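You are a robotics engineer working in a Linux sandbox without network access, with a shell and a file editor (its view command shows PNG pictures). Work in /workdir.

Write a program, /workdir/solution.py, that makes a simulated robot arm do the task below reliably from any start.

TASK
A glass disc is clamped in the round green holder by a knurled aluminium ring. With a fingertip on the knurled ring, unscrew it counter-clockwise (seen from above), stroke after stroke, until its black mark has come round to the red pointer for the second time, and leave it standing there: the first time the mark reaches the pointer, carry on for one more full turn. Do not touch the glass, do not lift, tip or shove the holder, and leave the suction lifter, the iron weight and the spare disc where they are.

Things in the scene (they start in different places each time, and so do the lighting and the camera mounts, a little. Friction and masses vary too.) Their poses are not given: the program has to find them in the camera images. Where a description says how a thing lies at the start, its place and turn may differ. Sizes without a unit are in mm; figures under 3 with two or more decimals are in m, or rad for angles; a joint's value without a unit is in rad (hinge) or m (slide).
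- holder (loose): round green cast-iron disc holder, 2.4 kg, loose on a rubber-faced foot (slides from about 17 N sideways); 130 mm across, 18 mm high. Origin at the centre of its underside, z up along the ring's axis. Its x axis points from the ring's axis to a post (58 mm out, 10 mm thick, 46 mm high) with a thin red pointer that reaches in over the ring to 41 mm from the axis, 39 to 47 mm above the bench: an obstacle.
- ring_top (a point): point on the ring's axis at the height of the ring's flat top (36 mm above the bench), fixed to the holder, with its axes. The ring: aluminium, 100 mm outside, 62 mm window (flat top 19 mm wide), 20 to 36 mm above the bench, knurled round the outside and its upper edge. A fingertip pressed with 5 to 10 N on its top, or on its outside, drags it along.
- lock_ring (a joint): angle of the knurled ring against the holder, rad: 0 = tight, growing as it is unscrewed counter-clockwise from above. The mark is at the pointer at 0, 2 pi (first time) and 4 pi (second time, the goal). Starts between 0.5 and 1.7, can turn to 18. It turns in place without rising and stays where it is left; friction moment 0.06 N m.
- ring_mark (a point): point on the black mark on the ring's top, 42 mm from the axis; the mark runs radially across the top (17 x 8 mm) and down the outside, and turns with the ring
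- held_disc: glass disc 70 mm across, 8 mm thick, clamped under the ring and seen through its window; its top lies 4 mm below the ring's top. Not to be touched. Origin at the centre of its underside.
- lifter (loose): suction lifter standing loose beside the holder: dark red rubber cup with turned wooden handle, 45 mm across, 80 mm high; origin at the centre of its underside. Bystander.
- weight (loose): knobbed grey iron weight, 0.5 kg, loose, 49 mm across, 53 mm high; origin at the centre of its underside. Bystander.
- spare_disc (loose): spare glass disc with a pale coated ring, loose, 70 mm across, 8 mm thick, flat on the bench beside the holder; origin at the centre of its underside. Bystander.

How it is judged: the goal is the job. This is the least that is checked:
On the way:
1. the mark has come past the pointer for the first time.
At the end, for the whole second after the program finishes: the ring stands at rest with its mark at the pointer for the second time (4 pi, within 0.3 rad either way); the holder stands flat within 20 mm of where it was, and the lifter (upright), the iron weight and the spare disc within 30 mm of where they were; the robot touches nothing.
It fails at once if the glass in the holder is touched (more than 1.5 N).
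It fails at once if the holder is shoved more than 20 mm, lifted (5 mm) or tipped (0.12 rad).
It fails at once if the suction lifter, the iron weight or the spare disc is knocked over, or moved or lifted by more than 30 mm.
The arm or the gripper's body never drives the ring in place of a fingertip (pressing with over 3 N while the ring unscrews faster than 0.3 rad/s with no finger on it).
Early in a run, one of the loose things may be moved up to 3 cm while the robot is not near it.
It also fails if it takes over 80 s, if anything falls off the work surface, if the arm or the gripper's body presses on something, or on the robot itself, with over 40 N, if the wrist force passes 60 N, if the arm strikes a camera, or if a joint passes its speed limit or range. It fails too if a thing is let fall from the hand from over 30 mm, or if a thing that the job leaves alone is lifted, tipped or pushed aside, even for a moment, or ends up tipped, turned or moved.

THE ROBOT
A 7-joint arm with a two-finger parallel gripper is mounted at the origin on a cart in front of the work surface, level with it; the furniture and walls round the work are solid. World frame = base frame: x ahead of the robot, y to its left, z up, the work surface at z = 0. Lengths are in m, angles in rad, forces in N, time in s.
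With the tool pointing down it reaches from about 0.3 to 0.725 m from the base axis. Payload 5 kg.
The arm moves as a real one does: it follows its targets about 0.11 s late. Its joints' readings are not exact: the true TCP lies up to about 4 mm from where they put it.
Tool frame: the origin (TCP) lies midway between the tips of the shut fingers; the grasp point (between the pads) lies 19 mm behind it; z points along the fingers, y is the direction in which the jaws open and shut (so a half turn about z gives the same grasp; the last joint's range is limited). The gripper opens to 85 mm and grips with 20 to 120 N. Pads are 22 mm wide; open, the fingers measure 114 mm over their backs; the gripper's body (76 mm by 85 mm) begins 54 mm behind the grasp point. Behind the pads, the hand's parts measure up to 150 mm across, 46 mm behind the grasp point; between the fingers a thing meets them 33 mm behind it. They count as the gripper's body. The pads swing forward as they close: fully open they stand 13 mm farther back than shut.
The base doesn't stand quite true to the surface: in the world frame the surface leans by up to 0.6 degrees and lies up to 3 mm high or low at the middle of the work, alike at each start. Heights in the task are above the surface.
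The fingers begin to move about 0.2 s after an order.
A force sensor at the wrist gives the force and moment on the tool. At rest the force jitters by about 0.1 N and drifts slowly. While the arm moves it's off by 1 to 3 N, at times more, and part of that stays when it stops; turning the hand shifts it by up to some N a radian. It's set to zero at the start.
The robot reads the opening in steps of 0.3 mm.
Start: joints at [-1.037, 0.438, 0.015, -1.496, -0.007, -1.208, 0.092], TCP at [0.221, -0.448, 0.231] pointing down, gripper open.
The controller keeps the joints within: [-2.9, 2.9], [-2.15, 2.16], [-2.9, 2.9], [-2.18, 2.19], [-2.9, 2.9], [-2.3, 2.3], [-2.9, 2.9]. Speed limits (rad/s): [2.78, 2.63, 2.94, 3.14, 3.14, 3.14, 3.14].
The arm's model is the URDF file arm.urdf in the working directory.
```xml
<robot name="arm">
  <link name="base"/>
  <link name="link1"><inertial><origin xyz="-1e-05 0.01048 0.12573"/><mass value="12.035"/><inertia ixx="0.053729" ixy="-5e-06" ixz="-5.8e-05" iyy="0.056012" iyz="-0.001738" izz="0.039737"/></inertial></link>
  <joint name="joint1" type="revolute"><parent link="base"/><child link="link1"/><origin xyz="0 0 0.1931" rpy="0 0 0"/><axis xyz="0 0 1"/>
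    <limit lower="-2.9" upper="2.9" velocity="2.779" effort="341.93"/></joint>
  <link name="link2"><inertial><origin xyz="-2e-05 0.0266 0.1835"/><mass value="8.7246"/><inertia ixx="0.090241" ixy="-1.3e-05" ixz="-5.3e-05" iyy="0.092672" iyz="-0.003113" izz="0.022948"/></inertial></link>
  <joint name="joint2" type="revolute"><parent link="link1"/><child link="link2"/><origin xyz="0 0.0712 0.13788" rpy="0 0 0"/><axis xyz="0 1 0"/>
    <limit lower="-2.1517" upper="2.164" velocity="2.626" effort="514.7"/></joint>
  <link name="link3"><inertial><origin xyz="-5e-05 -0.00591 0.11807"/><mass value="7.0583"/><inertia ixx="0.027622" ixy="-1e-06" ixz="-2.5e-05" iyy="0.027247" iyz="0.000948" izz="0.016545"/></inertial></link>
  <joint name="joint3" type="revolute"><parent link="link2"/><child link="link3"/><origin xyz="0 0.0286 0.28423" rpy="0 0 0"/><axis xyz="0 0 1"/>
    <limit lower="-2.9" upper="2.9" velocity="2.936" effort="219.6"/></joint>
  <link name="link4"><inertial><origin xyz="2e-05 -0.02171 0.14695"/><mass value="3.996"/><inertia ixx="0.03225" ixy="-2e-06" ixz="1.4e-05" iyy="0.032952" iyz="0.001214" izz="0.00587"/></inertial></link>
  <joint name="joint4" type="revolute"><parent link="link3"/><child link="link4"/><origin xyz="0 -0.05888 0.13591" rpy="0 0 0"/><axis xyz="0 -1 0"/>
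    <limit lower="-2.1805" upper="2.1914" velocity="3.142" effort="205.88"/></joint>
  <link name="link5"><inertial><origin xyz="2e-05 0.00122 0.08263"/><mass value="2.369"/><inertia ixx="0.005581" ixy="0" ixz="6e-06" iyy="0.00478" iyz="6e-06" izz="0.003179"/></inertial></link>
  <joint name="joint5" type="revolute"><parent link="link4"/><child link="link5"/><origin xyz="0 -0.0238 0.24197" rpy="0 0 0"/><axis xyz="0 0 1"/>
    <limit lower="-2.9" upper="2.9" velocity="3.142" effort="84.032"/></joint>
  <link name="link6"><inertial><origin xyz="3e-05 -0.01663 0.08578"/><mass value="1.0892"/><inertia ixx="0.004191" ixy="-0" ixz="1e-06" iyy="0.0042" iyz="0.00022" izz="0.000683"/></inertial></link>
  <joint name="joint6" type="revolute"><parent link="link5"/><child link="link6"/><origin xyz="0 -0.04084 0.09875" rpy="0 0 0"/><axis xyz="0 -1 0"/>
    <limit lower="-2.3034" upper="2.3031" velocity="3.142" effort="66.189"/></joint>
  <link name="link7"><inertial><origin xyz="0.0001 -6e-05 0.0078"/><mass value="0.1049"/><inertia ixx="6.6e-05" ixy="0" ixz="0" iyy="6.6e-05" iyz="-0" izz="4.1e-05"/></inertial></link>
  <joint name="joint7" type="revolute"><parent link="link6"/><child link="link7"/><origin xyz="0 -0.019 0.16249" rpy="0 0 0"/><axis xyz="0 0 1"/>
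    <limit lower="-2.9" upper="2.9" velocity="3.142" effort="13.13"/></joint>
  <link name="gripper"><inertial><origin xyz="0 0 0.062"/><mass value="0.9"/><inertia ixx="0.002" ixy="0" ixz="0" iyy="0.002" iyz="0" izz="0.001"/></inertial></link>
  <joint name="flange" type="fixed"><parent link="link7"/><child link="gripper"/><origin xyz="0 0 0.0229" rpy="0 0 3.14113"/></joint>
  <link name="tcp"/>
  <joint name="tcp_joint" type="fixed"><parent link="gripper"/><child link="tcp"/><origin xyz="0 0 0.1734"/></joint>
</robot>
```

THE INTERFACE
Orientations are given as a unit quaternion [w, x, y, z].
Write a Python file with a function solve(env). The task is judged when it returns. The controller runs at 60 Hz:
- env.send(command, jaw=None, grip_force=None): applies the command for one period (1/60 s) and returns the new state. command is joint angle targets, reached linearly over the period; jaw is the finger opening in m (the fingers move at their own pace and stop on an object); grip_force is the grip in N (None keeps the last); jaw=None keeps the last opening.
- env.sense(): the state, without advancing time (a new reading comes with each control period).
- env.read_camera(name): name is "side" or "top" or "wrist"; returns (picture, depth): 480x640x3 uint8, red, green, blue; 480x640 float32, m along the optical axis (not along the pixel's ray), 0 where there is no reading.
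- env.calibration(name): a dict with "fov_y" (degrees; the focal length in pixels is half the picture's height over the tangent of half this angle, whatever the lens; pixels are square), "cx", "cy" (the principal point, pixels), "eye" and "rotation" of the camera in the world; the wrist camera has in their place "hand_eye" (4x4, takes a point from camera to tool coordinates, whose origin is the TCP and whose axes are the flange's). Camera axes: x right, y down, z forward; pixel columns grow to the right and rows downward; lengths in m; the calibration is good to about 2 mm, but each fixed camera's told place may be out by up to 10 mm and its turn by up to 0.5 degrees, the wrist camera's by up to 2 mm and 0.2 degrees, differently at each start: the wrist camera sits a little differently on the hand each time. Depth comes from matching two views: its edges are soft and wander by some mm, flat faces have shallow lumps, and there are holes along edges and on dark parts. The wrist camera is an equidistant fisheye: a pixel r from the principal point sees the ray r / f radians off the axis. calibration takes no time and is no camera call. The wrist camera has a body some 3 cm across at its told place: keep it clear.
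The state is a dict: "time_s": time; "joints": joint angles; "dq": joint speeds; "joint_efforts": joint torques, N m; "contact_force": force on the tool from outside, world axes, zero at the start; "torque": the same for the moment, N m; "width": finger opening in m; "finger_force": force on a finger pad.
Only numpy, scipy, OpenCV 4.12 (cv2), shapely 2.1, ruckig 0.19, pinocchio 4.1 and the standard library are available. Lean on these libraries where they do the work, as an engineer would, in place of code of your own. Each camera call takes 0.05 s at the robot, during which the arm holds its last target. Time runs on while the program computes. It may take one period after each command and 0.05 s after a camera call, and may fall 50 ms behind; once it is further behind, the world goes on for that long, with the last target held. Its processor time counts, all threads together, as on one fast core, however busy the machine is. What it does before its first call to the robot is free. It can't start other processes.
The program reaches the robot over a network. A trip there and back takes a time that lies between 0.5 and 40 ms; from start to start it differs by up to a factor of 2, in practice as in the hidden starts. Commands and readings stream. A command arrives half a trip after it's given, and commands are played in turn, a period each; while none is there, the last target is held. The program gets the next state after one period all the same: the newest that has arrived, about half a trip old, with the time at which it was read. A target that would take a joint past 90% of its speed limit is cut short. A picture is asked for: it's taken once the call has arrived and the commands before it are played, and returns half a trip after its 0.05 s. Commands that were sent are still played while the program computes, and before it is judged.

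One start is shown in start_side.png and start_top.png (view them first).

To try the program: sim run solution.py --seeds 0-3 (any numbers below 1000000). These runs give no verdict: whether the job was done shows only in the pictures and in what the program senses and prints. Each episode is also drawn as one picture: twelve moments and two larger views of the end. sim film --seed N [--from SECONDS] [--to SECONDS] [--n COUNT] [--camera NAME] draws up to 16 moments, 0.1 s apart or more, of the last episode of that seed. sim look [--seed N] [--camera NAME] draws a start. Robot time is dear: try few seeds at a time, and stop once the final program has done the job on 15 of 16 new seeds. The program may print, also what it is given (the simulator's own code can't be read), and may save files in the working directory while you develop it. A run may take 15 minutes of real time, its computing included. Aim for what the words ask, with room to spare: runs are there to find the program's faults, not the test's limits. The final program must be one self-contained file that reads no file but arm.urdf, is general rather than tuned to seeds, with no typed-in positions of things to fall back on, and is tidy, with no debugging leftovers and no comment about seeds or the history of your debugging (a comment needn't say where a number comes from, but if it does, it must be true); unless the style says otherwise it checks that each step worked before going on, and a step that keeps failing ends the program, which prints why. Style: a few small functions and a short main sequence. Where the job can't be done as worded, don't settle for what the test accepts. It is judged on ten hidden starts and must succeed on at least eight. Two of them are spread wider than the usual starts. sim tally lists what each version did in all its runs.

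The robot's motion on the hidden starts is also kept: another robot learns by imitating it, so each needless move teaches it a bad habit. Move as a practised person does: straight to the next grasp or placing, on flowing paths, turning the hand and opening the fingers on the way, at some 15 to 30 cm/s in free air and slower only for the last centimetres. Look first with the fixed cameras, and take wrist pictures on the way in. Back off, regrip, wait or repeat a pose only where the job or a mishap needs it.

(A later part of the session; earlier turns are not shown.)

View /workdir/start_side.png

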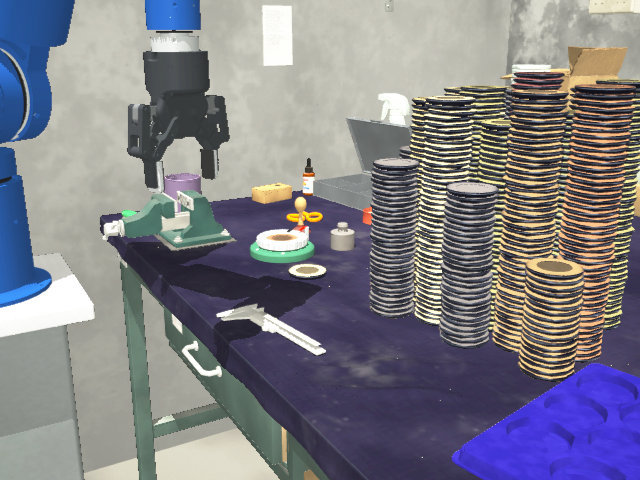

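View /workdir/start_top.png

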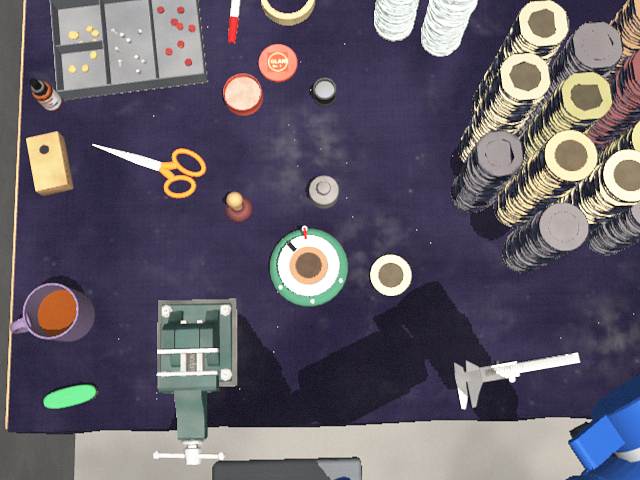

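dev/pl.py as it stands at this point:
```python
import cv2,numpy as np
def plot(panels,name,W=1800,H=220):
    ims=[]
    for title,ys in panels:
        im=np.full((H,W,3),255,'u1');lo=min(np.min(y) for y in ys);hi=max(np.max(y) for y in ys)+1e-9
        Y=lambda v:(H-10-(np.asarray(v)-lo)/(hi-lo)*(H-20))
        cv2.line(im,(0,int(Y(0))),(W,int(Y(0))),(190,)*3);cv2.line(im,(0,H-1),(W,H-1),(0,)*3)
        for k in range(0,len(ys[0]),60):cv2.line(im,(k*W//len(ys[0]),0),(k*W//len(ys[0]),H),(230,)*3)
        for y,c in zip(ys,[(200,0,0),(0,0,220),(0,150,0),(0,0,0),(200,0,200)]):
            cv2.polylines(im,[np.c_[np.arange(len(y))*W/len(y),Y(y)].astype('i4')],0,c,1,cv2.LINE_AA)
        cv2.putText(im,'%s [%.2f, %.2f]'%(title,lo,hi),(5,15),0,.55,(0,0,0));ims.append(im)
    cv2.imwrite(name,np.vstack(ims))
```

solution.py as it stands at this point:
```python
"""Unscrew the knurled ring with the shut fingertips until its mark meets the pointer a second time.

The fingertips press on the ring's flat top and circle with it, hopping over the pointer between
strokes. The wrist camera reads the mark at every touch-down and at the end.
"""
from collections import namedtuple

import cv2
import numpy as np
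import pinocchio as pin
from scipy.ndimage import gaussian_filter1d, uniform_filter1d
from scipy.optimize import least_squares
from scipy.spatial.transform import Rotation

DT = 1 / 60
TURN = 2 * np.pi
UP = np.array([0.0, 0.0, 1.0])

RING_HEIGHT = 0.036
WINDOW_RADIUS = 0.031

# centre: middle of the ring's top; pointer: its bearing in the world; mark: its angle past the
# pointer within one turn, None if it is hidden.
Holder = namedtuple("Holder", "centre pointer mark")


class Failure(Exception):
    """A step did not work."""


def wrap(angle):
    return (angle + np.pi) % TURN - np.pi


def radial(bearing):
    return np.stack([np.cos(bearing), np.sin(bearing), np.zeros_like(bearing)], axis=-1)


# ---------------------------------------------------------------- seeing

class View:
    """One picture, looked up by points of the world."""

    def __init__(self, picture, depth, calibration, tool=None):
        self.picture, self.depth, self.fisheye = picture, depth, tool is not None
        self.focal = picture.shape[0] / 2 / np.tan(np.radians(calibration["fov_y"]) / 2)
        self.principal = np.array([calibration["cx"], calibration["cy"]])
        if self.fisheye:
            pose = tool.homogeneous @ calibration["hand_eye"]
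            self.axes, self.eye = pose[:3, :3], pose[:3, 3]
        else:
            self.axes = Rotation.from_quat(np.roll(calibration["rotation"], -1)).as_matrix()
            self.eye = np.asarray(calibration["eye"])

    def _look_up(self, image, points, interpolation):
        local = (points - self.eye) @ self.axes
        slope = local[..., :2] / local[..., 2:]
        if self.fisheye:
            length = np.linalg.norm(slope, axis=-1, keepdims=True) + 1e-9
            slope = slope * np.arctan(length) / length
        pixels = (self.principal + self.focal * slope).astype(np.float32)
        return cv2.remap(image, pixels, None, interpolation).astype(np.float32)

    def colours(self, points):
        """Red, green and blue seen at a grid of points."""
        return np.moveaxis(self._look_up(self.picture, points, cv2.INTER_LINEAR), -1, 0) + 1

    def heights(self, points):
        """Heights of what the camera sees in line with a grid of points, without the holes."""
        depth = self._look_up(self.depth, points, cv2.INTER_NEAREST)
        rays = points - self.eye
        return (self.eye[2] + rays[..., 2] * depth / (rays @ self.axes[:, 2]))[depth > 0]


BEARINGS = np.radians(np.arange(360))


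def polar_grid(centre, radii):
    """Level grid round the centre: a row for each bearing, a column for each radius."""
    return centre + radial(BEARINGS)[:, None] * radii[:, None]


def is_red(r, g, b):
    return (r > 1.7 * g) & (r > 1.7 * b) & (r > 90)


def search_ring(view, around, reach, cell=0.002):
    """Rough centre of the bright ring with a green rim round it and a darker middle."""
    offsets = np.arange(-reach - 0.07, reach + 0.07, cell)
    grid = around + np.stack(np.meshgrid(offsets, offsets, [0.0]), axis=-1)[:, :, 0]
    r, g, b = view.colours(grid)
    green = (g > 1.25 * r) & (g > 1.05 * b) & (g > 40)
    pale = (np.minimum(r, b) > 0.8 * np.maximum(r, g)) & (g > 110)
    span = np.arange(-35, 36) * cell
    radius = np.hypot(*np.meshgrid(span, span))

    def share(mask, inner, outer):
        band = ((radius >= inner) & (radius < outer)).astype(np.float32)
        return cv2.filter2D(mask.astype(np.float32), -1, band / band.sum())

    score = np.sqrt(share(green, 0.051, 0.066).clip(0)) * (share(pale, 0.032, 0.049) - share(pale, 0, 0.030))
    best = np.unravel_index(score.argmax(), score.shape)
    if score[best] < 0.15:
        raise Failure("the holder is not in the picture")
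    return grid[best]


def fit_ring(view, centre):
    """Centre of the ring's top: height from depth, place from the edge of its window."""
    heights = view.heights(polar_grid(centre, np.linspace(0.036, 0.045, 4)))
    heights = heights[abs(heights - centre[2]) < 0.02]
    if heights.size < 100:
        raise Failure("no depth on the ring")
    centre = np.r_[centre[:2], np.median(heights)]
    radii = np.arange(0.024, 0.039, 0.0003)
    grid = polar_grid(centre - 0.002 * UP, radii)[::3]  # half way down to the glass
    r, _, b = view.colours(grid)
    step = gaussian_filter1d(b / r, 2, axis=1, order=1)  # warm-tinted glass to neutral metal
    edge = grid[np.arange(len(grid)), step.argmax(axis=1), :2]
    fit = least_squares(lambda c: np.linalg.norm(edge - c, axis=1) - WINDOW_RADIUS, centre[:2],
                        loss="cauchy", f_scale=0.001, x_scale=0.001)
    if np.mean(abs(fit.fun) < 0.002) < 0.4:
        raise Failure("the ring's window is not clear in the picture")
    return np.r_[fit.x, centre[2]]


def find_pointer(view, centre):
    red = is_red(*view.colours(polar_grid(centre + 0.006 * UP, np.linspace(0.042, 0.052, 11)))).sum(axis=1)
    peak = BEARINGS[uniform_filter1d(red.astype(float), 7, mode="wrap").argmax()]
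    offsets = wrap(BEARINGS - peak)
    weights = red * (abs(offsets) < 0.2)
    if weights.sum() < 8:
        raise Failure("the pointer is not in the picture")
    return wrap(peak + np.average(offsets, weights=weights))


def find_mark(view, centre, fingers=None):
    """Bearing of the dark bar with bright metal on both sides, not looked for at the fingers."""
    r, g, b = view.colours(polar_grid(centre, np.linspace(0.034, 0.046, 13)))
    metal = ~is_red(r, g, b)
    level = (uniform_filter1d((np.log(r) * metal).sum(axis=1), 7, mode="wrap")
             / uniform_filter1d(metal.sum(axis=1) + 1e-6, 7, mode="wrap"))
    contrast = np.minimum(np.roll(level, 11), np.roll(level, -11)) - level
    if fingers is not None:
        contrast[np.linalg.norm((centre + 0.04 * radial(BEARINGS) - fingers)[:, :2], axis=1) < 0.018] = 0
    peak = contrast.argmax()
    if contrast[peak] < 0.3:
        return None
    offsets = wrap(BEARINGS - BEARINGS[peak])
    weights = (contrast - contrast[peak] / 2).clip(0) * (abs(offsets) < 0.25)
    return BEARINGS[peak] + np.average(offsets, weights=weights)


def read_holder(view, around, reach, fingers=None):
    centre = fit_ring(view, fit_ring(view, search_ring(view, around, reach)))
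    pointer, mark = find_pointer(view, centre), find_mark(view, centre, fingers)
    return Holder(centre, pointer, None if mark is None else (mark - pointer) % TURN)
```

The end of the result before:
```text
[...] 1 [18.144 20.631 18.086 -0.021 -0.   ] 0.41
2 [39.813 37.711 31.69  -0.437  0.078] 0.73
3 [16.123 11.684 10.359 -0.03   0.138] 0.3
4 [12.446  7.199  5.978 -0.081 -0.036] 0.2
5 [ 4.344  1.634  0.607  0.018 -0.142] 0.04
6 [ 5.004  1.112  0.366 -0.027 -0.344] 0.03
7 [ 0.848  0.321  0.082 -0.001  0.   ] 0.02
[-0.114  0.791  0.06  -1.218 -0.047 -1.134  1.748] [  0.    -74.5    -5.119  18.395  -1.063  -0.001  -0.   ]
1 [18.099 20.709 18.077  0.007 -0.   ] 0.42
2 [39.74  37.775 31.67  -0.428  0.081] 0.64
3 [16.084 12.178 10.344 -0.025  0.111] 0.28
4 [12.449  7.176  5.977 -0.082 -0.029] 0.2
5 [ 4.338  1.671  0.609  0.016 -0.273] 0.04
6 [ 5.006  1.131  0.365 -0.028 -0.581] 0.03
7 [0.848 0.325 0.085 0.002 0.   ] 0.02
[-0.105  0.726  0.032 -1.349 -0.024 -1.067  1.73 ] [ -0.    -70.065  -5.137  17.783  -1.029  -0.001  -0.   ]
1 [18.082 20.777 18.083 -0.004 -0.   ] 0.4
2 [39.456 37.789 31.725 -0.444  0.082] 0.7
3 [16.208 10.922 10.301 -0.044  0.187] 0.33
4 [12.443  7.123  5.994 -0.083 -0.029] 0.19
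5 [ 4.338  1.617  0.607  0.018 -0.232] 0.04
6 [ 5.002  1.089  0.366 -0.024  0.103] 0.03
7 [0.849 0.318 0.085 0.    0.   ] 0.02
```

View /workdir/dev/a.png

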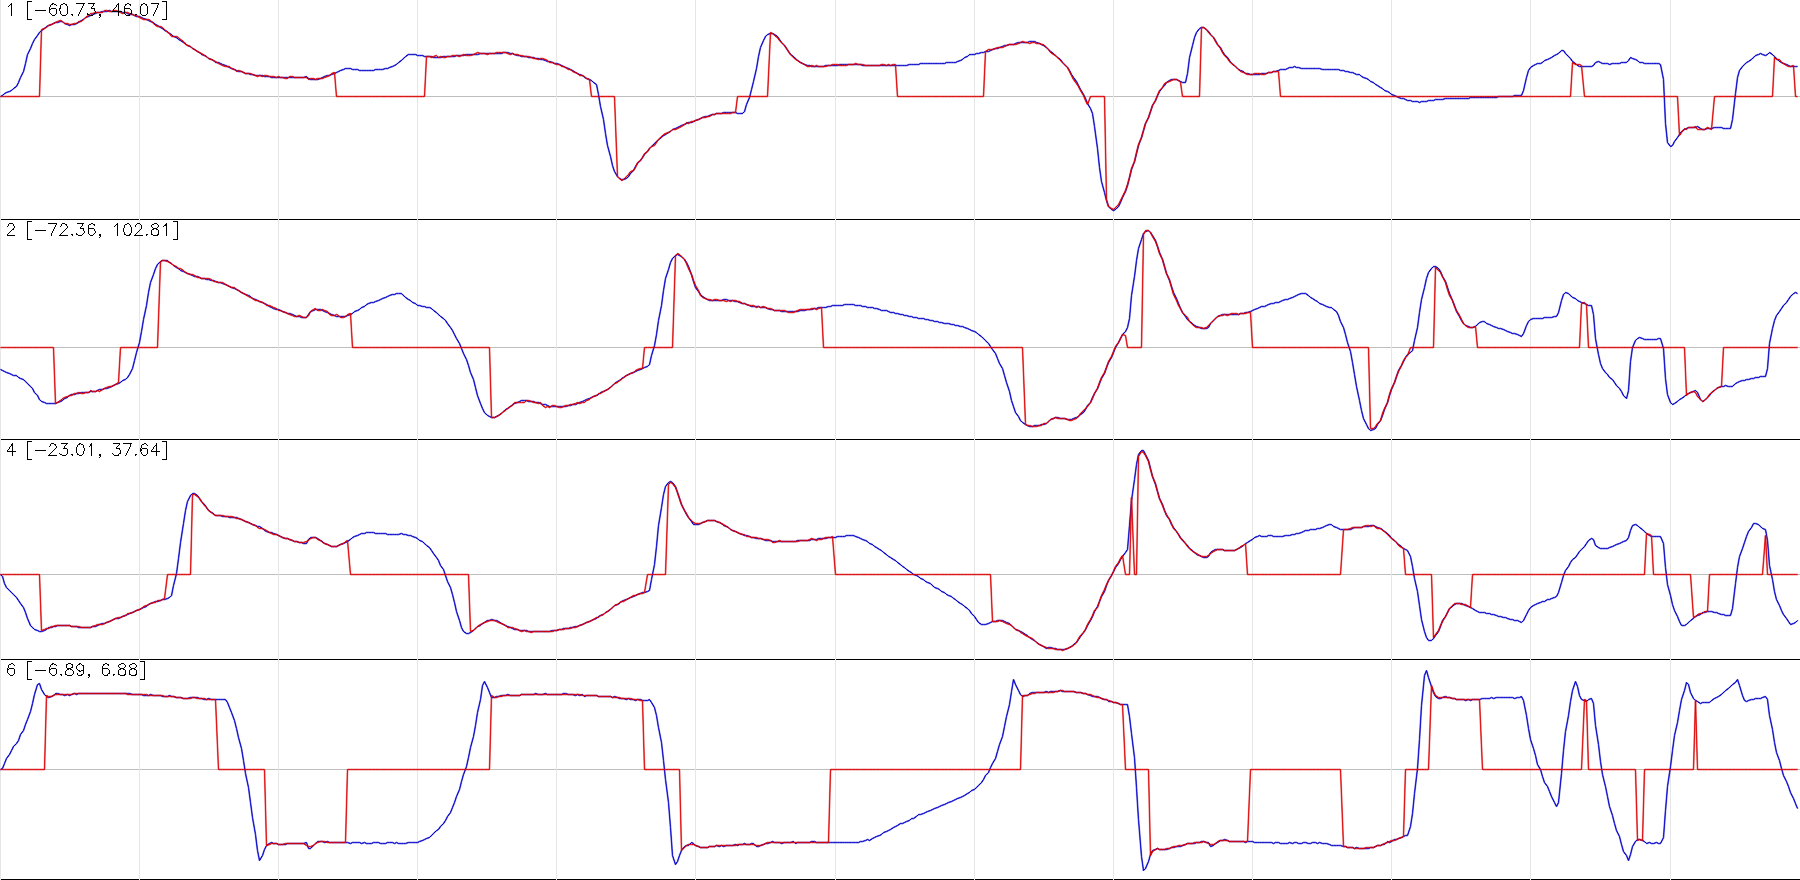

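```bash
cd /workdir; cat > dev/fit.py <<'E'
import pickle,glob,numpy as np,pinocchio as pin
from scipy.signal import lfilter
from scipy.optimize import least_squares
from scipy.interpolate import CubicHermiteSpline as CH
from pl import plot
np.set_printoptions(suppress=True,linewidth=200,precision=4)
M=pin.buildModelFromUrdf('arm.urdf');D=M.createData()
def lp(r,t,dt=1/600):a=np.exp(-dt/t);return lfilter([1-a],[1,-a],r-r[0],axis=0)+r[0]
for f in sorted(glob.glob('dev/i_*'))[1:]:
    log=pickle.load(open(f,'rb'));c=np.array([l[0] for l in log])
    q,dq,u=[np.array([l[1][k] for l in log]) for k in('joints','dq','joint_efforts')]
    u=u-np.array([pin.nonLinearEffects(M,D,*x).copy() for x in zip(q,dq)])
    n=len(c);tc=np.arange(n)/60;tf=np.arange(n*10)/600;P=[]
    Q=CH(tc,q,dq)(tf);V=np.array([np.interp(tf,tc,x) for x in dq.T]).T
    def ref(x):return lp(np.array([np.interp(tf-x[0],tc,y) for y in c.T]).T,x[1])
    def res(x,j,gate,out=False):
        r=ref(x)[:,j];v=np.gradient(r)*600;e=r-Q[:,j]
        A=lp(np.c_[e,np.cumsum(e*gate)/600,v,-V[:,j],np.gradient(v)*600,np.cumsum(gate)/600],x[2])[::10]
        hp=lambda y:lfilter([1,-1],[1,-.85],y,axis=0)[20:]
        p=np.linalg.lstsq(hp(A),hp(u[:,j]),rcond=None)[0]
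        return (p,A,hp(A@p-u[:,j])) if out else hp(A@p-u[:,j])
    def fit(j,g):return least_squares(res,[.028,.07,.003],bounds=([0,.001,.0003],[.2,.2,.1]),args=(j,g),x_scale=.01)
    rv=np.gradient(ref([.028,.07]),axis=0)*600;cv=np.gradient(ref([.01,.001]),axis=0)*600
    best=[]
    for nm,s in[('q',abs(V).max(1)),('r',abs(rv).max(1)),('c',abs(cv).max(1)),('qn',np.linalg.norm(V,axis=1)),('rn',np.linalg.norm(rv,axis=1))]:
        b=min((fit(5,s<th).cost,th) for th in(.2,.25,.28,.3,.32,.35,.4,.45,.5));print(nm,b);best.append((b[0],s<b[1]))
    g=min(best,key=lambda b:b[0])[1]
    for j in range(7):
        s=fit(j,g);p,A,r=res(s.x,j,g,1);print(j+1,s.x,p,r.std().round(3))
        P.append((str(j+1),[r]))
plot(P,'dev/a.png',H=150)
E
python3 dev/fit.py
```

View /workdir/dev/a.png

```text
q (np.float64(4.08434946653186), 0.32)
r (np.float64(1.2072391047458881), 0.3)
c (np.float64(34.48113654808229), 0.25)
qn (np.float64(8.059225880643417), 0.45)
rn (np.float64(5.72784305621407), 0.45)
1 [0.0353 0.0661 0.0073] [ 4690.6571 17545.6698   342.1641   361.2892     0.1459    -0.8746] 0.845
2 [0.0367 0.0653 0.0023] [ 7291.9455 28290.6519   451.2822   476.984     -0.9493    -0.657 ] 1.241
3 [0.0337 0.0635 0.0076] [ 3153.7212 11855.6934   128.2542   156.7645     0.1455    -0.2399] 0.363
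4 [0.0408 0.0623 0.0013] [ 2906.0279 11537.3175   117.1912   123.2315     0.229     -0.3232] 0.338
5 [0.0309 0.0643 0.0034] [1201.8914 4433.3745   15.0083   27.5219    0.0792    0.0345] 0.06
6 [0.0414 0.0616 0.0035] [ 942.0042 3762.5529   20.9152   22.5271    0.1329    0.0762] 0.056
7 [0.0405 0.0627 0.0066] [ 396.09   1588.7516    4.456     5.2349    0.0471    0.0037] 0.025
q (np.float64(5.021753923886347), 0.32)
r (np.float64(1.6031908952551475), 0.3)
c (np.float64(37.21126660713662), 0.25)
qn (np.float64(12.741306665275749), 0.45)
rn (np.float64(9.295105965448398), 0.45)
1 [0.0364 0.0658 0.0043] [ 4729.4665 18288.8884   347.6523   363.5103    -0.2316    -0.3289] 0.709
2 [0.0367 0.0655 0.003 ] [ 7267.4449 28366.1252   461.3113   485.2337    -0.7793    -0.4624] 1.2
3 [0.0289 0.0611 0.0091] [ 3170.828  11149.7588   109.11     160.1465     0.129     -0.0385] 0.401
4 [0.0409 0.0621 0.0016] [ 2914.5435 11527.6757   118.6575   124.888      0.2503    -0.3469] 0.328
5 [0.0307 0.0647 0.0035] [1204.9095 4454.2076   14.8535   27.5924    0.0749    0.0471] 0.061
6 [0.0417 0.0613 0.0035] [ 942.2771 3742.8818   20.3829   22.081     0.1374    0.0777] 0.065
7 [0.0408 0.0625 0.0064] [ 393.9324 1586.5257    4.3753    5.117     0.0494    0.0071] 0.027
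```

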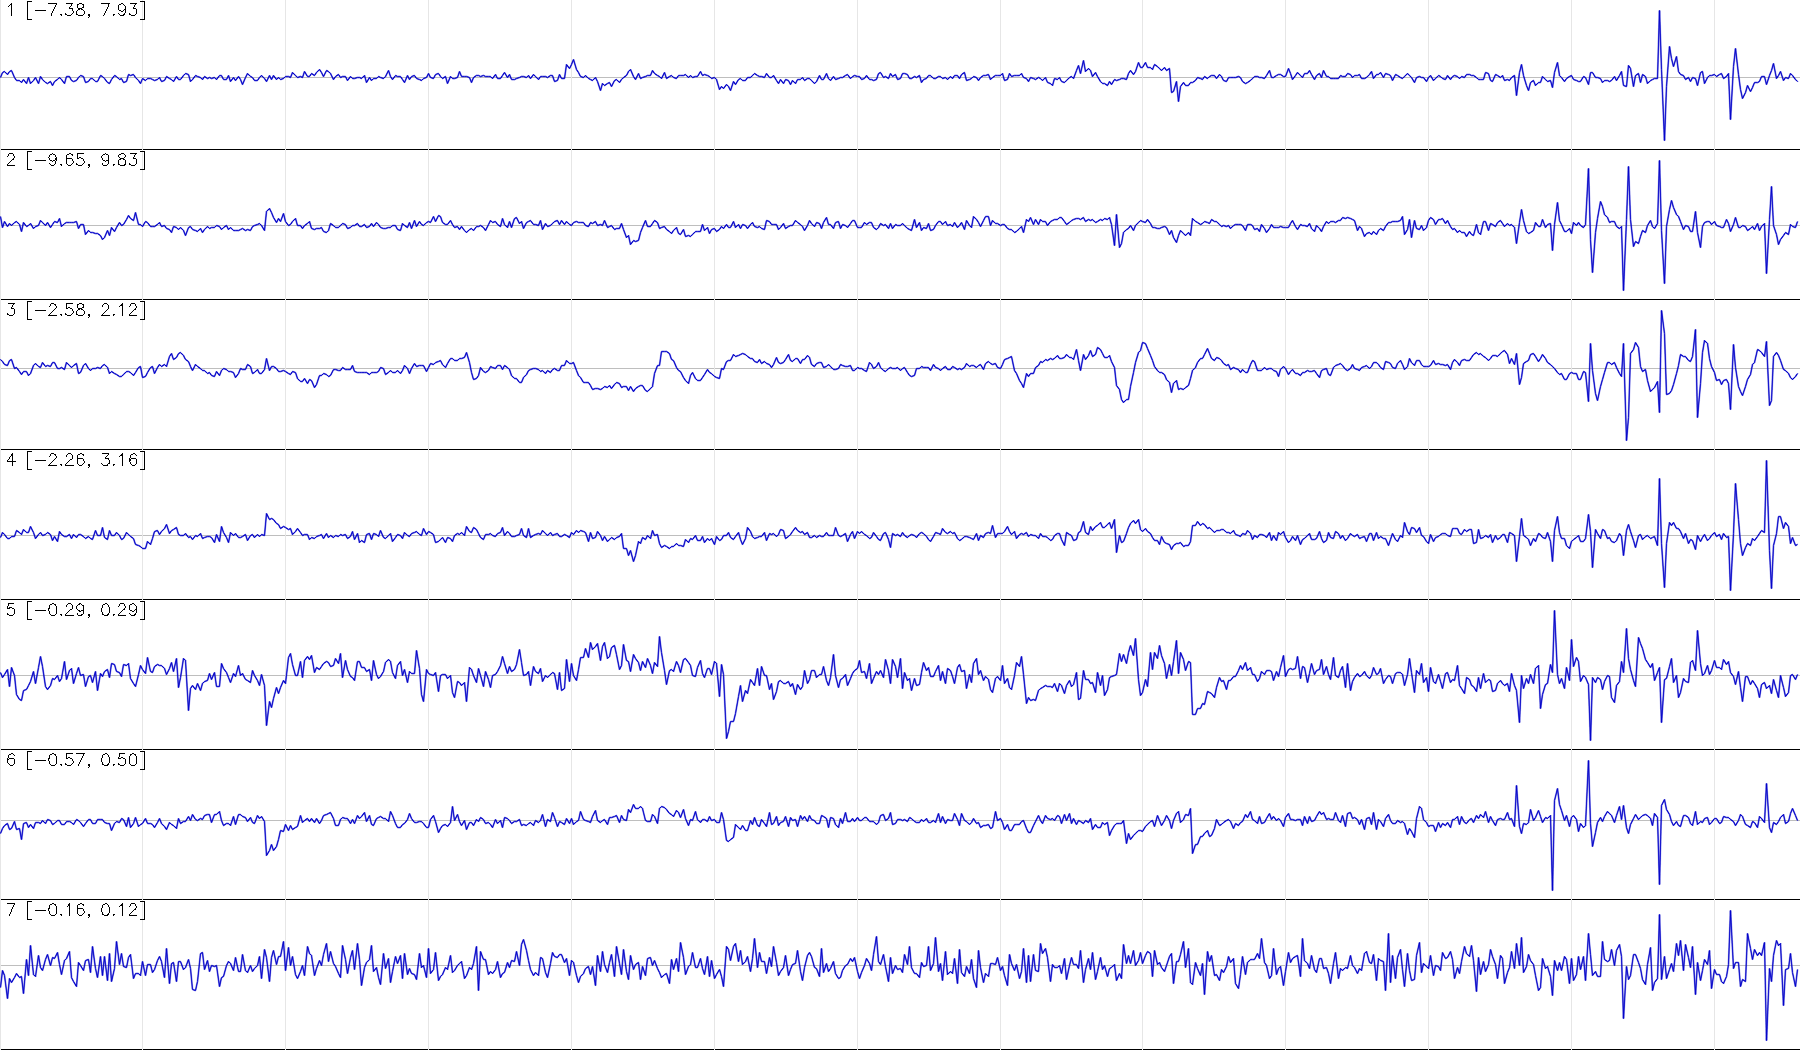

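```bash
cd /workdir; cp solution.py dev/vision0.py; python3 - <<'E'
s=open('dev/vision0.py').read()
vis=s[s.index('# ---------------------------------------------------------------- seeing'):]
vis=vis.replace('''line with a grid of points, without the holes."""''','''line with a grid of points, NaN in the holes."""''')
vis=vis.replace('''        return (self.eye[2] + rays[..., 2] * depth / (rays @ self.axes[:, 2]))[depth > 0]


BEARINGS = np.radians(np.arange(360))
''','''        return np.where(depth > 0, self.eye[2] + rays[..., 2] * depth / (rays @ self.axes[:, 2]), np.nan)
''')
vis=vis.replace("self.picture, self.depth, self.fisheye = picture, depth, tool is not None","self.picture, self.depth, self.tool = picture, depth, tool").replace("if self.fisheye:\n            pose","if tool is not None:\n            pose").replace("if self.fisheye:\n","if self.tool is not None:  # the wrist camera is a fisheye\n")
vis=vis.replace('"""One picture, looked up by points of the world."""','"""One picture, looked up by points of the world; tool is the hand\'s pose for a wrist picture."""')
a=vis.index('def find_mark');vis=vis[:a]+'''def find_mark(view, centre):
    """Bearing of the dark bar with bright metal on both sides, or None if it is hidden."""
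    grid = polar_grid(centre, np.linspace(0.034, 0.046, 13))
    r, g, b = view.colours(grid)
    metal = ~is_red(r, g, b)
    level = (uniform_filter1d((np.log(r) * metal).sum(axis=1), 7, mode="wrap")
             / uniform_filter1d(metal.sum(axis=1) + 1e-6, 7, mode="wrap"))
    contrast = np.minimum(np.roll(level, 11), np.roll(level, -11)) - level
    if view.tool is not None:
        behind_hand = (view.heights(grid) > centre[2] + 0.016).sum(axis=1) > 2
        at_fingers = np.linalg.norm(grid[:, 6] - view.tool.translation, axis=1) < 0.018
        contrast[maximum_filter1d(behind_hand, 15, mode="wrap") | at_fingers] = 0
    peak = contrast.argmax()
    if contrast[peak] < 0.3:
        return None
    offsets = wrap(BEARINGS - BEARINGS[peak])
    weights = (contrast - contrast[peak] / 2).clip(0) * (abs(offsets) < 0.25)
    return BEARINGS[peak] + np.average(offsets, weights=weights)


def look(arm, camera, around, reach):
    """The holder as the camera sees it, searched for within reach of a point."""
    for _ in range(3):
        arm.rest(4)
        picture, depth = arm.env.read_camera(camera)
        tool = arm.tool_pose(arm.env.sense()["joints"]) if camera == "wrist" else None
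        view = View(picture, depth, arm.env.calibration(camera), tool)
        try:
            centre = fit_ring(view, fit_ring(view, search_ring(view, around, reach)))
            pointer, mark = find_pointer(view, centre), find_mark(view, centre)
            return Holder(centre, pointer, None if mark is None else (mark - pointer) % TURN)
        except Failure as failure:
            reason = failure
    raise Failure(f"{camera} camera: {reason}")
'''
head='''"""Unscrew the knurled ring with a fingertip until its mark meets the pointer for the second time.

The shut hand leans a little, so that one fingertip's corner presses on the ring's flat top. It
circles with the ring and hops over the pointer between strokes. The wrist camera reads the mark
after every stroke.
"""
from collections import deque, namedtuple

import cv2
import numpy as np
import pinocchio as pin
from ruckig import InputParameter, Ruckig, Trajectory
from scipy.ndimage import gaussian_filter1d, maximum_filter1d, uniform_filter1d
from scipy.optimize import least_squares
from scipy.spatial.transform import Rotation

DT = 1 / 60
TURN = 2 * np.pi
UP = np.array([0.0, 0.0, 1.0])
BEARINGS = np.radians(np.arange(360))

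RING_HEIGHT = 0.036
WINDOW_RADIUS = 0.031
TRACK_RADIUS = 0.041
GOAL = 2 * TURN
TOLERANCE = 0.07

# Angles counter-clockwise from the pointer.
STROKE_START, STROKE_END = 0.45, TURN - 0.95  # the fingers stay a centimetre clear of the pointer
BLIND_START, BLIND_END = -0.15, 1.5  # the fingers hide a mark here at the start of a stroke
HAND_YAW = -1.8  # the wrist camera looks across the ring

FINGERTIP = np.array([0.011, 0.006, 0.0])  # the corner that presses, in the tool frame
HAND_LEAN = np.array([0.14, -0.10, 0.0])  # rotation vector in the tool frame that lowers that corner
PRESS_FORCE = 7.5
PRESS_GAIN = 0.0003  # m/s for each N of error
FORCE_LIMIT = 30.0
TOUCH_SPEED = 0.006
STROKE_SPEED = 1.3  # rad/s

# centre: middle of the ring's top; pointer: its bearing in the world; mark: its angle past the
# pointer within one turn, None if it is hidden.
Holder = namedtuple("Holder", "centre pointer mark")


class Failure(Exception):
    """A step did not work."""


def wrap(angle):
    return (angle + np.pi) % TURN - np.pi


def radial(bearing):
    return np.stack([np.cos(bearing), np.sin(bearing), np.zeros_like(bearing)], axis=-1)


def timing(distance, speed, acceleration, jerk, end_speed=0.0):
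    """Distance covered after each period of a jerk-limited move from rest."""
    move, trajectory = InputParameter(1), Trajectory(1)
    move.target_position, move.target_velocity = [distance], [end_speed]
    move.max_velocity, move.max_acceleration, move.max_jerk = [speed], [acceleration], [jerk]
    Ruckig(1).calculate(move, trajectory)
    times = np.linspace(0, trajectory.duration, int(np.ceil(trajectory.duration / DT)) + 1)[1:]
    return np.array([trajectory.at_time(t)[0][0] for t in times])


# ---------------------------------------------------------------- moving

class Servo:
    """Turns wanted joint angles into targets that make up for the joints' friction and lag.

    Left alone, a joint sticks at each reversal and the fingertip's height strays by millimetres,
    which is tens of newtons on the ring. The figures are fitted to the arm's moves in free air.
    """
    STIFFNESS = np.array([4700, 7250, 3100, 2900, 1200, 942, 395])
    DAMPING = np.array([360, 480, 155, 124, 27, 22, 5])
    FRICTION = np.array([18.1, 39.7, 16.1, 12.4, 4.3, 5.0, 0.85])
    VISCOSITY = np.array([20.7, 37.7, 11.7, 7.2, 1.6, 1.1, 0.3])
    ROTOR_INERTIA = np.array([18.1, 31.7, 10.3, 6.0, 0.6, 0.37, 0.08])
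    LAG, INTEGRAL_TIME, INTEGRAL_SPEED = 0.0625, 0.25, 0.3

    def __init__(self, model, joints):
        self.model, self.data = model, model.createData()
        self.joints = joints
        self.speed, self.acceleration, self.direction, self.lead, self.integral = np.zeros((5, 7))

    def target(self, joints):
        speed = (joints - self.joints) / DT
        self.acceleration += 0.6 * ((speed - self.speed) / DT - self.acceleration)
        direction = np.clip((speed + 0.04 * self.acceleration) / 0.002, -1, 1)
        self.direction += np.clip(direction - self.direction, -0.4, 0.4)
        inertia = pin.crba(self.model, self.data, joints) + np.diag(self.ROTOR_INERTIA)
        torque = self.FRICTION * self.direction + self.VISCOSITY * speed + inertia @ self.acceleration
        lead = (torque - self.integral + self.DAMPING * self.lead / DT) / (self.STIFFNESS + self.DAMPING / DT)
        target_speed = speed + (lead - self.lead) / DT
        if abs(target_speed).max() < self.INTEGRAL_SPEED:  # the servo integrates only when slow
            self.integral += self.STIFFNESS * lead * DT / self.INTEGRAL_TIME
        self.joints, self.speed, self.lead = joints, speed, lead
        return joints + lead + (self.LAG - DT / 2) * target_speed


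class Arm:
    """Steers the fingertip. The posture is the hand's pitch and joints 3, 5 and 7."""
    POSTURE = np.vstack([[0, 1, 0, -1, 0, -1, 0], np.eye(7)[[2, 4, 6]]])

    def __init__(self, env):
        self.env = env
        self.model = pin.buildModelFromUrdf("arm.urdf")
        self.tcp = self.model.getFrameId("tcp")
        self.data = self.model.createData()
        self.joints = np.array(env.sense()["joints"])
        self.servo = Servo(self.model, self.joints)
        self.tip = self.tool_pose(self.joints).act(FINGERTIP)
        self.posture = self.POSTURE @ self.joints
        self.lifts = deque([0.0], maxlen=12)  # the latest upward force readings
        self.no_load = 0.0

    def tool_pose(self, joints):
        pin.framesForwardKinematics(self.model, self.data, joints)
        return self.data.oMf[self.tcp].copy()

    def posture_for(self, tip, yaw):
        """The posture in which the leaning hand has this yaw at this place."""
        rotation = pin.rpy.rpyToMatrix(np.pi, 0, yaw) @ pin.exp3(HAND_LEAN)

        def error(joints):
            tool = self.tool_pose(joints)
            return np.r_[tool.act(FINGERTIP) - tip, pin.log3(rotation.T @ tool.rotation), joints[2]]

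        guess = self.joints.copy()
        guess[0] = np.arctan2(tip[1], tip[0])
        guess[6] = np.clip(wrap(guess[0] - yaw), -2.7, 2.7)
        fit = least_squares(error, guess, method="lm")
        if abs(fit.fun).max() > 1e-3:
            raise Failure("the holder is out of reach")
        return self.POSTURE @ fit.x.clip(-2.75, 2.75)

    def step(self, tip):
        """Send the fingertip to this place for one period; returns the force it presses down with."""
        for _ in range(2):
            tool = self.tool_pose(self.joints)
            jacobian = pin.computeFrameJacobian(self.model, self.data, self.joints, self.tcp, pin.LOCAL_WORLD_ALIGNED)
            linear = jacobian[:3] - pin.skew(tool.rotation @ FINGERTIP) @ jacobian[3:]
            error = np.r_[tip - tool.act(FINGERTIP), self.posture - self.POSTURE @ self.joints]
            self.joints = self.joints + np.linalg.solve(np.vstack([linear, self.POSTURE]), error)
        self.tip = tip
        self.force = self.env.send(self.servo.target(self.joints), jaw=0.0)["contact_force"]
        self.lifts.append(self.force[2])
        return self.force[2] - self.no_load

    def rest(self, periods):
        for _ in range(periods):
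            self.step(self.tip)

    def check_force(self):
        if np.linalg.norm(self.force) > FORCE_LIMIT:
            raise Failure(f"the hand met a force of {np.linalg.norm(self.force):.0f} N")

    def fly(self, goal, rise=0.0, drop=0.0, speed=0.28, end_speed=0.0, posture=None, guarded=True):
        """A flowing curve that sets off upward (rise) and arrives from above (drop)."""
        t = np.linspace(0, 1, 2000)[:, None]
        curve = ((1 - t) ** 3 * self.tip + 3 * (1 - t) ** 2 * t * (self.tip + rise * UP)
                 + 3 * (1 - t) * t ** 2 * (goal + drop * UP) + t ** 3 * goal)
        length = np.r_[0, np.cumsum(np.linalg.norm(np.diff(curve, axis=0), axis=1))]
        first, last = self.posture, self.posture if posture is None else posture
        for covered in timing(length[-1], speed, 0.6, 3.0, end_speed):
            self.posture = first + (last - first) * covered / length[-1]
            self.step(np.array([np.interp(covered, length, axis) for axis in curve.T]))
            if guarded:
                self.check_force()

    def lift_off(self):
        self.fly(self.tip + 0.04 * UP, speed=0.15, guarded=False)


'''
tail='''

# ---------------------------------------------------------------- the job

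def track_point(holder, angle):
    return holder.centre + TRACK_RADIUS * radial(holder.pointer + angle)


def tip_angle(arm, holder):
    x, y, _ = arm.tip - holder.centre
    return (np.arctan2(y, x) - holder.pointer) % TURN


def approach(arm):
    """Find the holder from above, fly to it and look again from the wrist; returns it and the ring's angle."""
    rough = look(arm, "top", np.array([0.5, 0.0, RING_HEIGHT]), 0.35)
    hover = np.r_[track_point(rough, STROKE_START)[:2], RING_HEIGHT + 0.035]
    arm.fly(hover, drop=0.12, posture=arm.posture_for(hover, rough.pointer + HAND_YAW))
    holder = look(arm, "wrist", np.r_[rough.centre[:2], RING_HEIGHT], 0.06)
    angle = rough.mark if holder.mark is None else holder.mark
    if angle is None:
        raise Failure("neither camera sees the mark")
    return holder, angle


def touch_down(arm, spot, gap, rise=0.0):
    """Fly to a gap above the spot and sink until the fingertip meets the ring; returns the height there."""
    drop = rise or (arm.tip[2] - spot[2] - gap) / 2
    arm.fly(spot + gap * UP, rise, drop, speed=0.15, end_speed=TOUCH_SPEED)
    arm.no_load = np.median(arm.lifts)
    while arm.step(arm.tip - TOUCH_SPEED * DT * UP) < 2.5:
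        if arm.tip[2] < spot[2] - gap - 0.002:
            raise Failure("the fingertip did not meet the ring")
    return arm.tip[2]


def drag(arm, holder, travel):
    """Take the ring round by this angle, pressing steadily."""
    start, height, climb = tip_angle(arm, holder), arm.tip[2], 0.0
    offset = arm.tip - track_point(holder, start)
    pressing = arm.lifts[-1] - arm.no_load
    for angle in timing(travel, STROKE_SPEED, 4.0, 20.0):
        climb += 0.5 * (PRESS_GAIN * (pressing - PRESS_FORCE) - climb)
        height += climb * DT
        if height < holder.centre[2] - 0.009:
            raise Failure("the fingertip lost the ring")
        place = track_point(holder, start + angle) + offset * np.exp(-angle ** 2)
        pressing = arm.step(np.r_[place[:2], height])
        arm.check_force()


def stroke_length(angle, tip):
    """As far as the goal and the pointer allow, without leaving the mark hidden at the next touch-down."""
    travel = np.clip(GOAL - angle, 0.7 * STROKE_START - tip, STROKE_END - tip)
    into_blind = (angle + travel - BLIND_START) % TURN
    if angle + travel < GOAL - TOLERANCE and into_blind < min(BLIND_END - BLIND_START, travel / 2):
        travel -= into_blind
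    return travel


def count_turns(mark, expected):
    """The ring's whole angle: it can have slipped behind the fingertip, but hardly run ahead of it."""
    most = expected + 1.0
    return most - (most - mark) % TURN


def unscrew(arm, holder, angle):
    """Stroke after stroke until the mark is at the goal; ends with the fingertip on the ring."""
    home, misses = holder.centre, 0
    height = touch_down(arm, track_point(holder, STROKE_START), gap=0.005)
    for _ in range(MAX_STROKES):
        travel = stroke_length(angle, tip_angle(arm, holder))
        drag(arm, holder, travel)
        expected = angle + travel
        if expected < GOAL - TOLERANCE or tip_angle(arm, holder) > LAST_VIEW:
            spot = np.r_[track_point(holder, STROKE_START)[:2], height]
            height = touch_down(arm, spot, gap=0.002, rise=0.036)
        holder = look(arm, "wrist", holder.centre, 0.02)
        angle = expected if holder.mark is None else count_turns(holder.mark, expected)
        print(f"stroke of {travel:.2f} rad: ring at {angle:.2f} rad" + (" (mark hidden)" if holder.mark is None else ""))
        if np.linalg.norm((holder.centre - home)[:2]) > 0.012:
            raise Failure("the holder is sliding")
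        if holder.mark is not None and abs(angle - GOAL) < TOLERANCE:
            return holder
        misses = misses + 1 if holder.mark is None or abs(angle - expected) > 0.75 * abs(travel) else 0
        if misses == 3:
            raise Failure("the mark is not seen to follow the fingertip")
    raise Failure(f"the ring is at {angle:.2f} rad after {MAX_STROKES} strokes")


def confirm(arm, holder):
    mark = look(arm, "wrist", holder.centre, 0.02).mark
    if mark is None or abs(wrap(mark)) > 2 * TOLERANCE:
        raise Failure("after letting go, the mark is not seen at the pointer")
    print(f"done: the mark stands {wrap(mark):+.2f} rad from the pointer")


def solve(env):
    arm = Arm(env)
    try:
        holder, angle = approach(arm)
        try:
            holder = unscrew(arm, holder, angle)
        finally:
            arm.lift_off()
        confirm(arm, holder)
    except Failure as failure:
        print(f"stopped: {failure}")
'''
head=head.replace("TOLERANCE = 0.07\n","TOLERANCE = 0.07\nMAX_STROKES = 10\n").replace("HAND_YAW =","LAST_VIEW = 3.6  # with the fingertip beyond this, the hand hides the pointer\nHAND_YAW =")
open('solution.py','w').write(head+vis+tail)
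E
cat > dev/fake.py <<'E'
import sys;sys.path.insert(0,'.')
import solution as S,numpy as np,pinocchio as pin
from pl import plot
V=S.Servo
class Env:
    def __init__(s,k,lat,fs,C):
        s.M=pin.buildModelFromUrdf('arm.urdf');s.D=s.M.createData();s.F=s.M.getFrameId('tcp')
        s.q=np.array([-1.037,.438,.015,-1.496,-.007,-1.208,.092]);s.v=np.zeros(7);s.r=s.q.copy();s.I=np.zeros(7);s.c=[s.q.copy()]*9;s.k=k;s.lat=lat;s.fs=fs;s.log=[];s.f=[np.zeros(3)]*5;s.C=C;s.st=np.ones(7);s.ft=np.zeros(2)
    def sense(s):return dict(joints=s.q.copy())
    def send(s,c,jaw=None):
        s.c.append(c);h=1/600
        A=np.linalg.inv(pin.crba(s.M,s.D,s.q)+np.diag(V.ROTOR_INERTIA))
        for i in range(10):
            x=len(s.c)-1-.9+i/10-2.5+1;j=int(x);c=s.c[j]+(s.c[j+1]-s.c[j])*(x-j)
            rv=(c-s.r)/.0625;s.r=s.r+rv*h;e=s.r-s.q
            if abs(rv).max()<.3:s.I+=4*V.STIFFNESS*e*h
            J=pin.computeFrameJacobian(s.M,s.D,s.q,s.F,pin.LOCAL_WORLD_ALIGNED);T=pin.updateFramePlacement(s.M,s.D,s.F);p=T.act(S.FINGERTIP)
            d=p-s.C;N=max(0,s.k*1e3*(.008*d[0]-.006*d[1]-d[2]))*(np.hypot(*d[:2])<.06);n=d[:2]/np.hypot(*d[:2]);vt=(J@s.v)[:2]
            s.ft[0]=np.clip(s.ft[0]-2e4*h*(vt@n),-N,N);t=np.array([-n[1],n[0]])
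            f=np.r_[s.ft[0]*n-min(N,1.5)*np.tanh(vt@t/.003)*t,N]
            u=V.STIFFNESS*e+V.DAMPING*(rv-s.v)+s.I+J[:3].T@f-V.VISCOSITY*s.v
            s.st+=((abs(s.v)<.002)-s.st)*h/np.where(abs(s.v)<.002,.15,.02)
            lim=V.FRICTION*s.fs*(1+.2*s.st);v=s.v+A@u*h;fr=np.zeros(7)
            for _ in range(2):
                for j in range(7):
                    nw=min(max(fr[j]-v[j]/A[j,j]/h,-lim[j]),lim[j]);v+=A[:,j]*(nw-fr[j])*h;fr[j]=nw
            s.v=v;s.q=s.q+v*h
        s.f.append(f);s.log.append((N,p.copy(),s.arm.tip.copy(),s.c[-1]-s.arm.joints))
        return dict(contact_force=s.f[-1-s.lat]+np.random.randn(3)*.15)
def run(k,lat,fs,x):
    C=np.array([x,-.1,.036]);e=Env(k,lat,fs,C);a=e.arm=S.Arm(e);h=S.Holder(C,0.1,1.)
    hv=S.track_point(h,.45)+.035*S.UP;a.fly(hv,drop=.12,posture=a.posture_for(hv,-1.7));a.rest(12);n=len(e.log)-30
    try:
        z=S.touch_down(a,S.track_point(h,.45),.005);S.drag(a,h,4.88)
        S.touch_down(a,np.r_[S.track_point(h,.45)[:2],z],.002,.036);a.rest(12);S.drag(a,h,2);a.rest(12);a.lift_off();a.rest(10)
    except S.Failure as f:print(f)
    N,p,t,c=[np.array(y) for y in zip(*e.log)];er=(p[2:]-t[:-2])[n:]*1e3
    print(a.joints.round(2),a.tool_pose(a.joints).rotation[2].round(2))
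    return [('N %s'%((k,lat,fs,x),),[N[n:]]),('err',list(er.T))]
plot(run(18,1,1,.55)+run(28,3,1,.63)+run(18,0,.9,.42),'dev/a.png')
E
python3 dev/fake.py
```

View /workdir/dev/a.png

```text
[-0.1   0.61 -0.   -1.74  0.14 -0.65  1.51] [-0.09 -0.14 -0.99]
[-0.09  0.75  0.   -1.46  0.12 -0.79  1.55] [-0.09 -0.14 -0.99]
[-0.14  0.4   0.   -2.13  0.19 -0.47  1.41] [-0.09 -0.14 -0.99]
```

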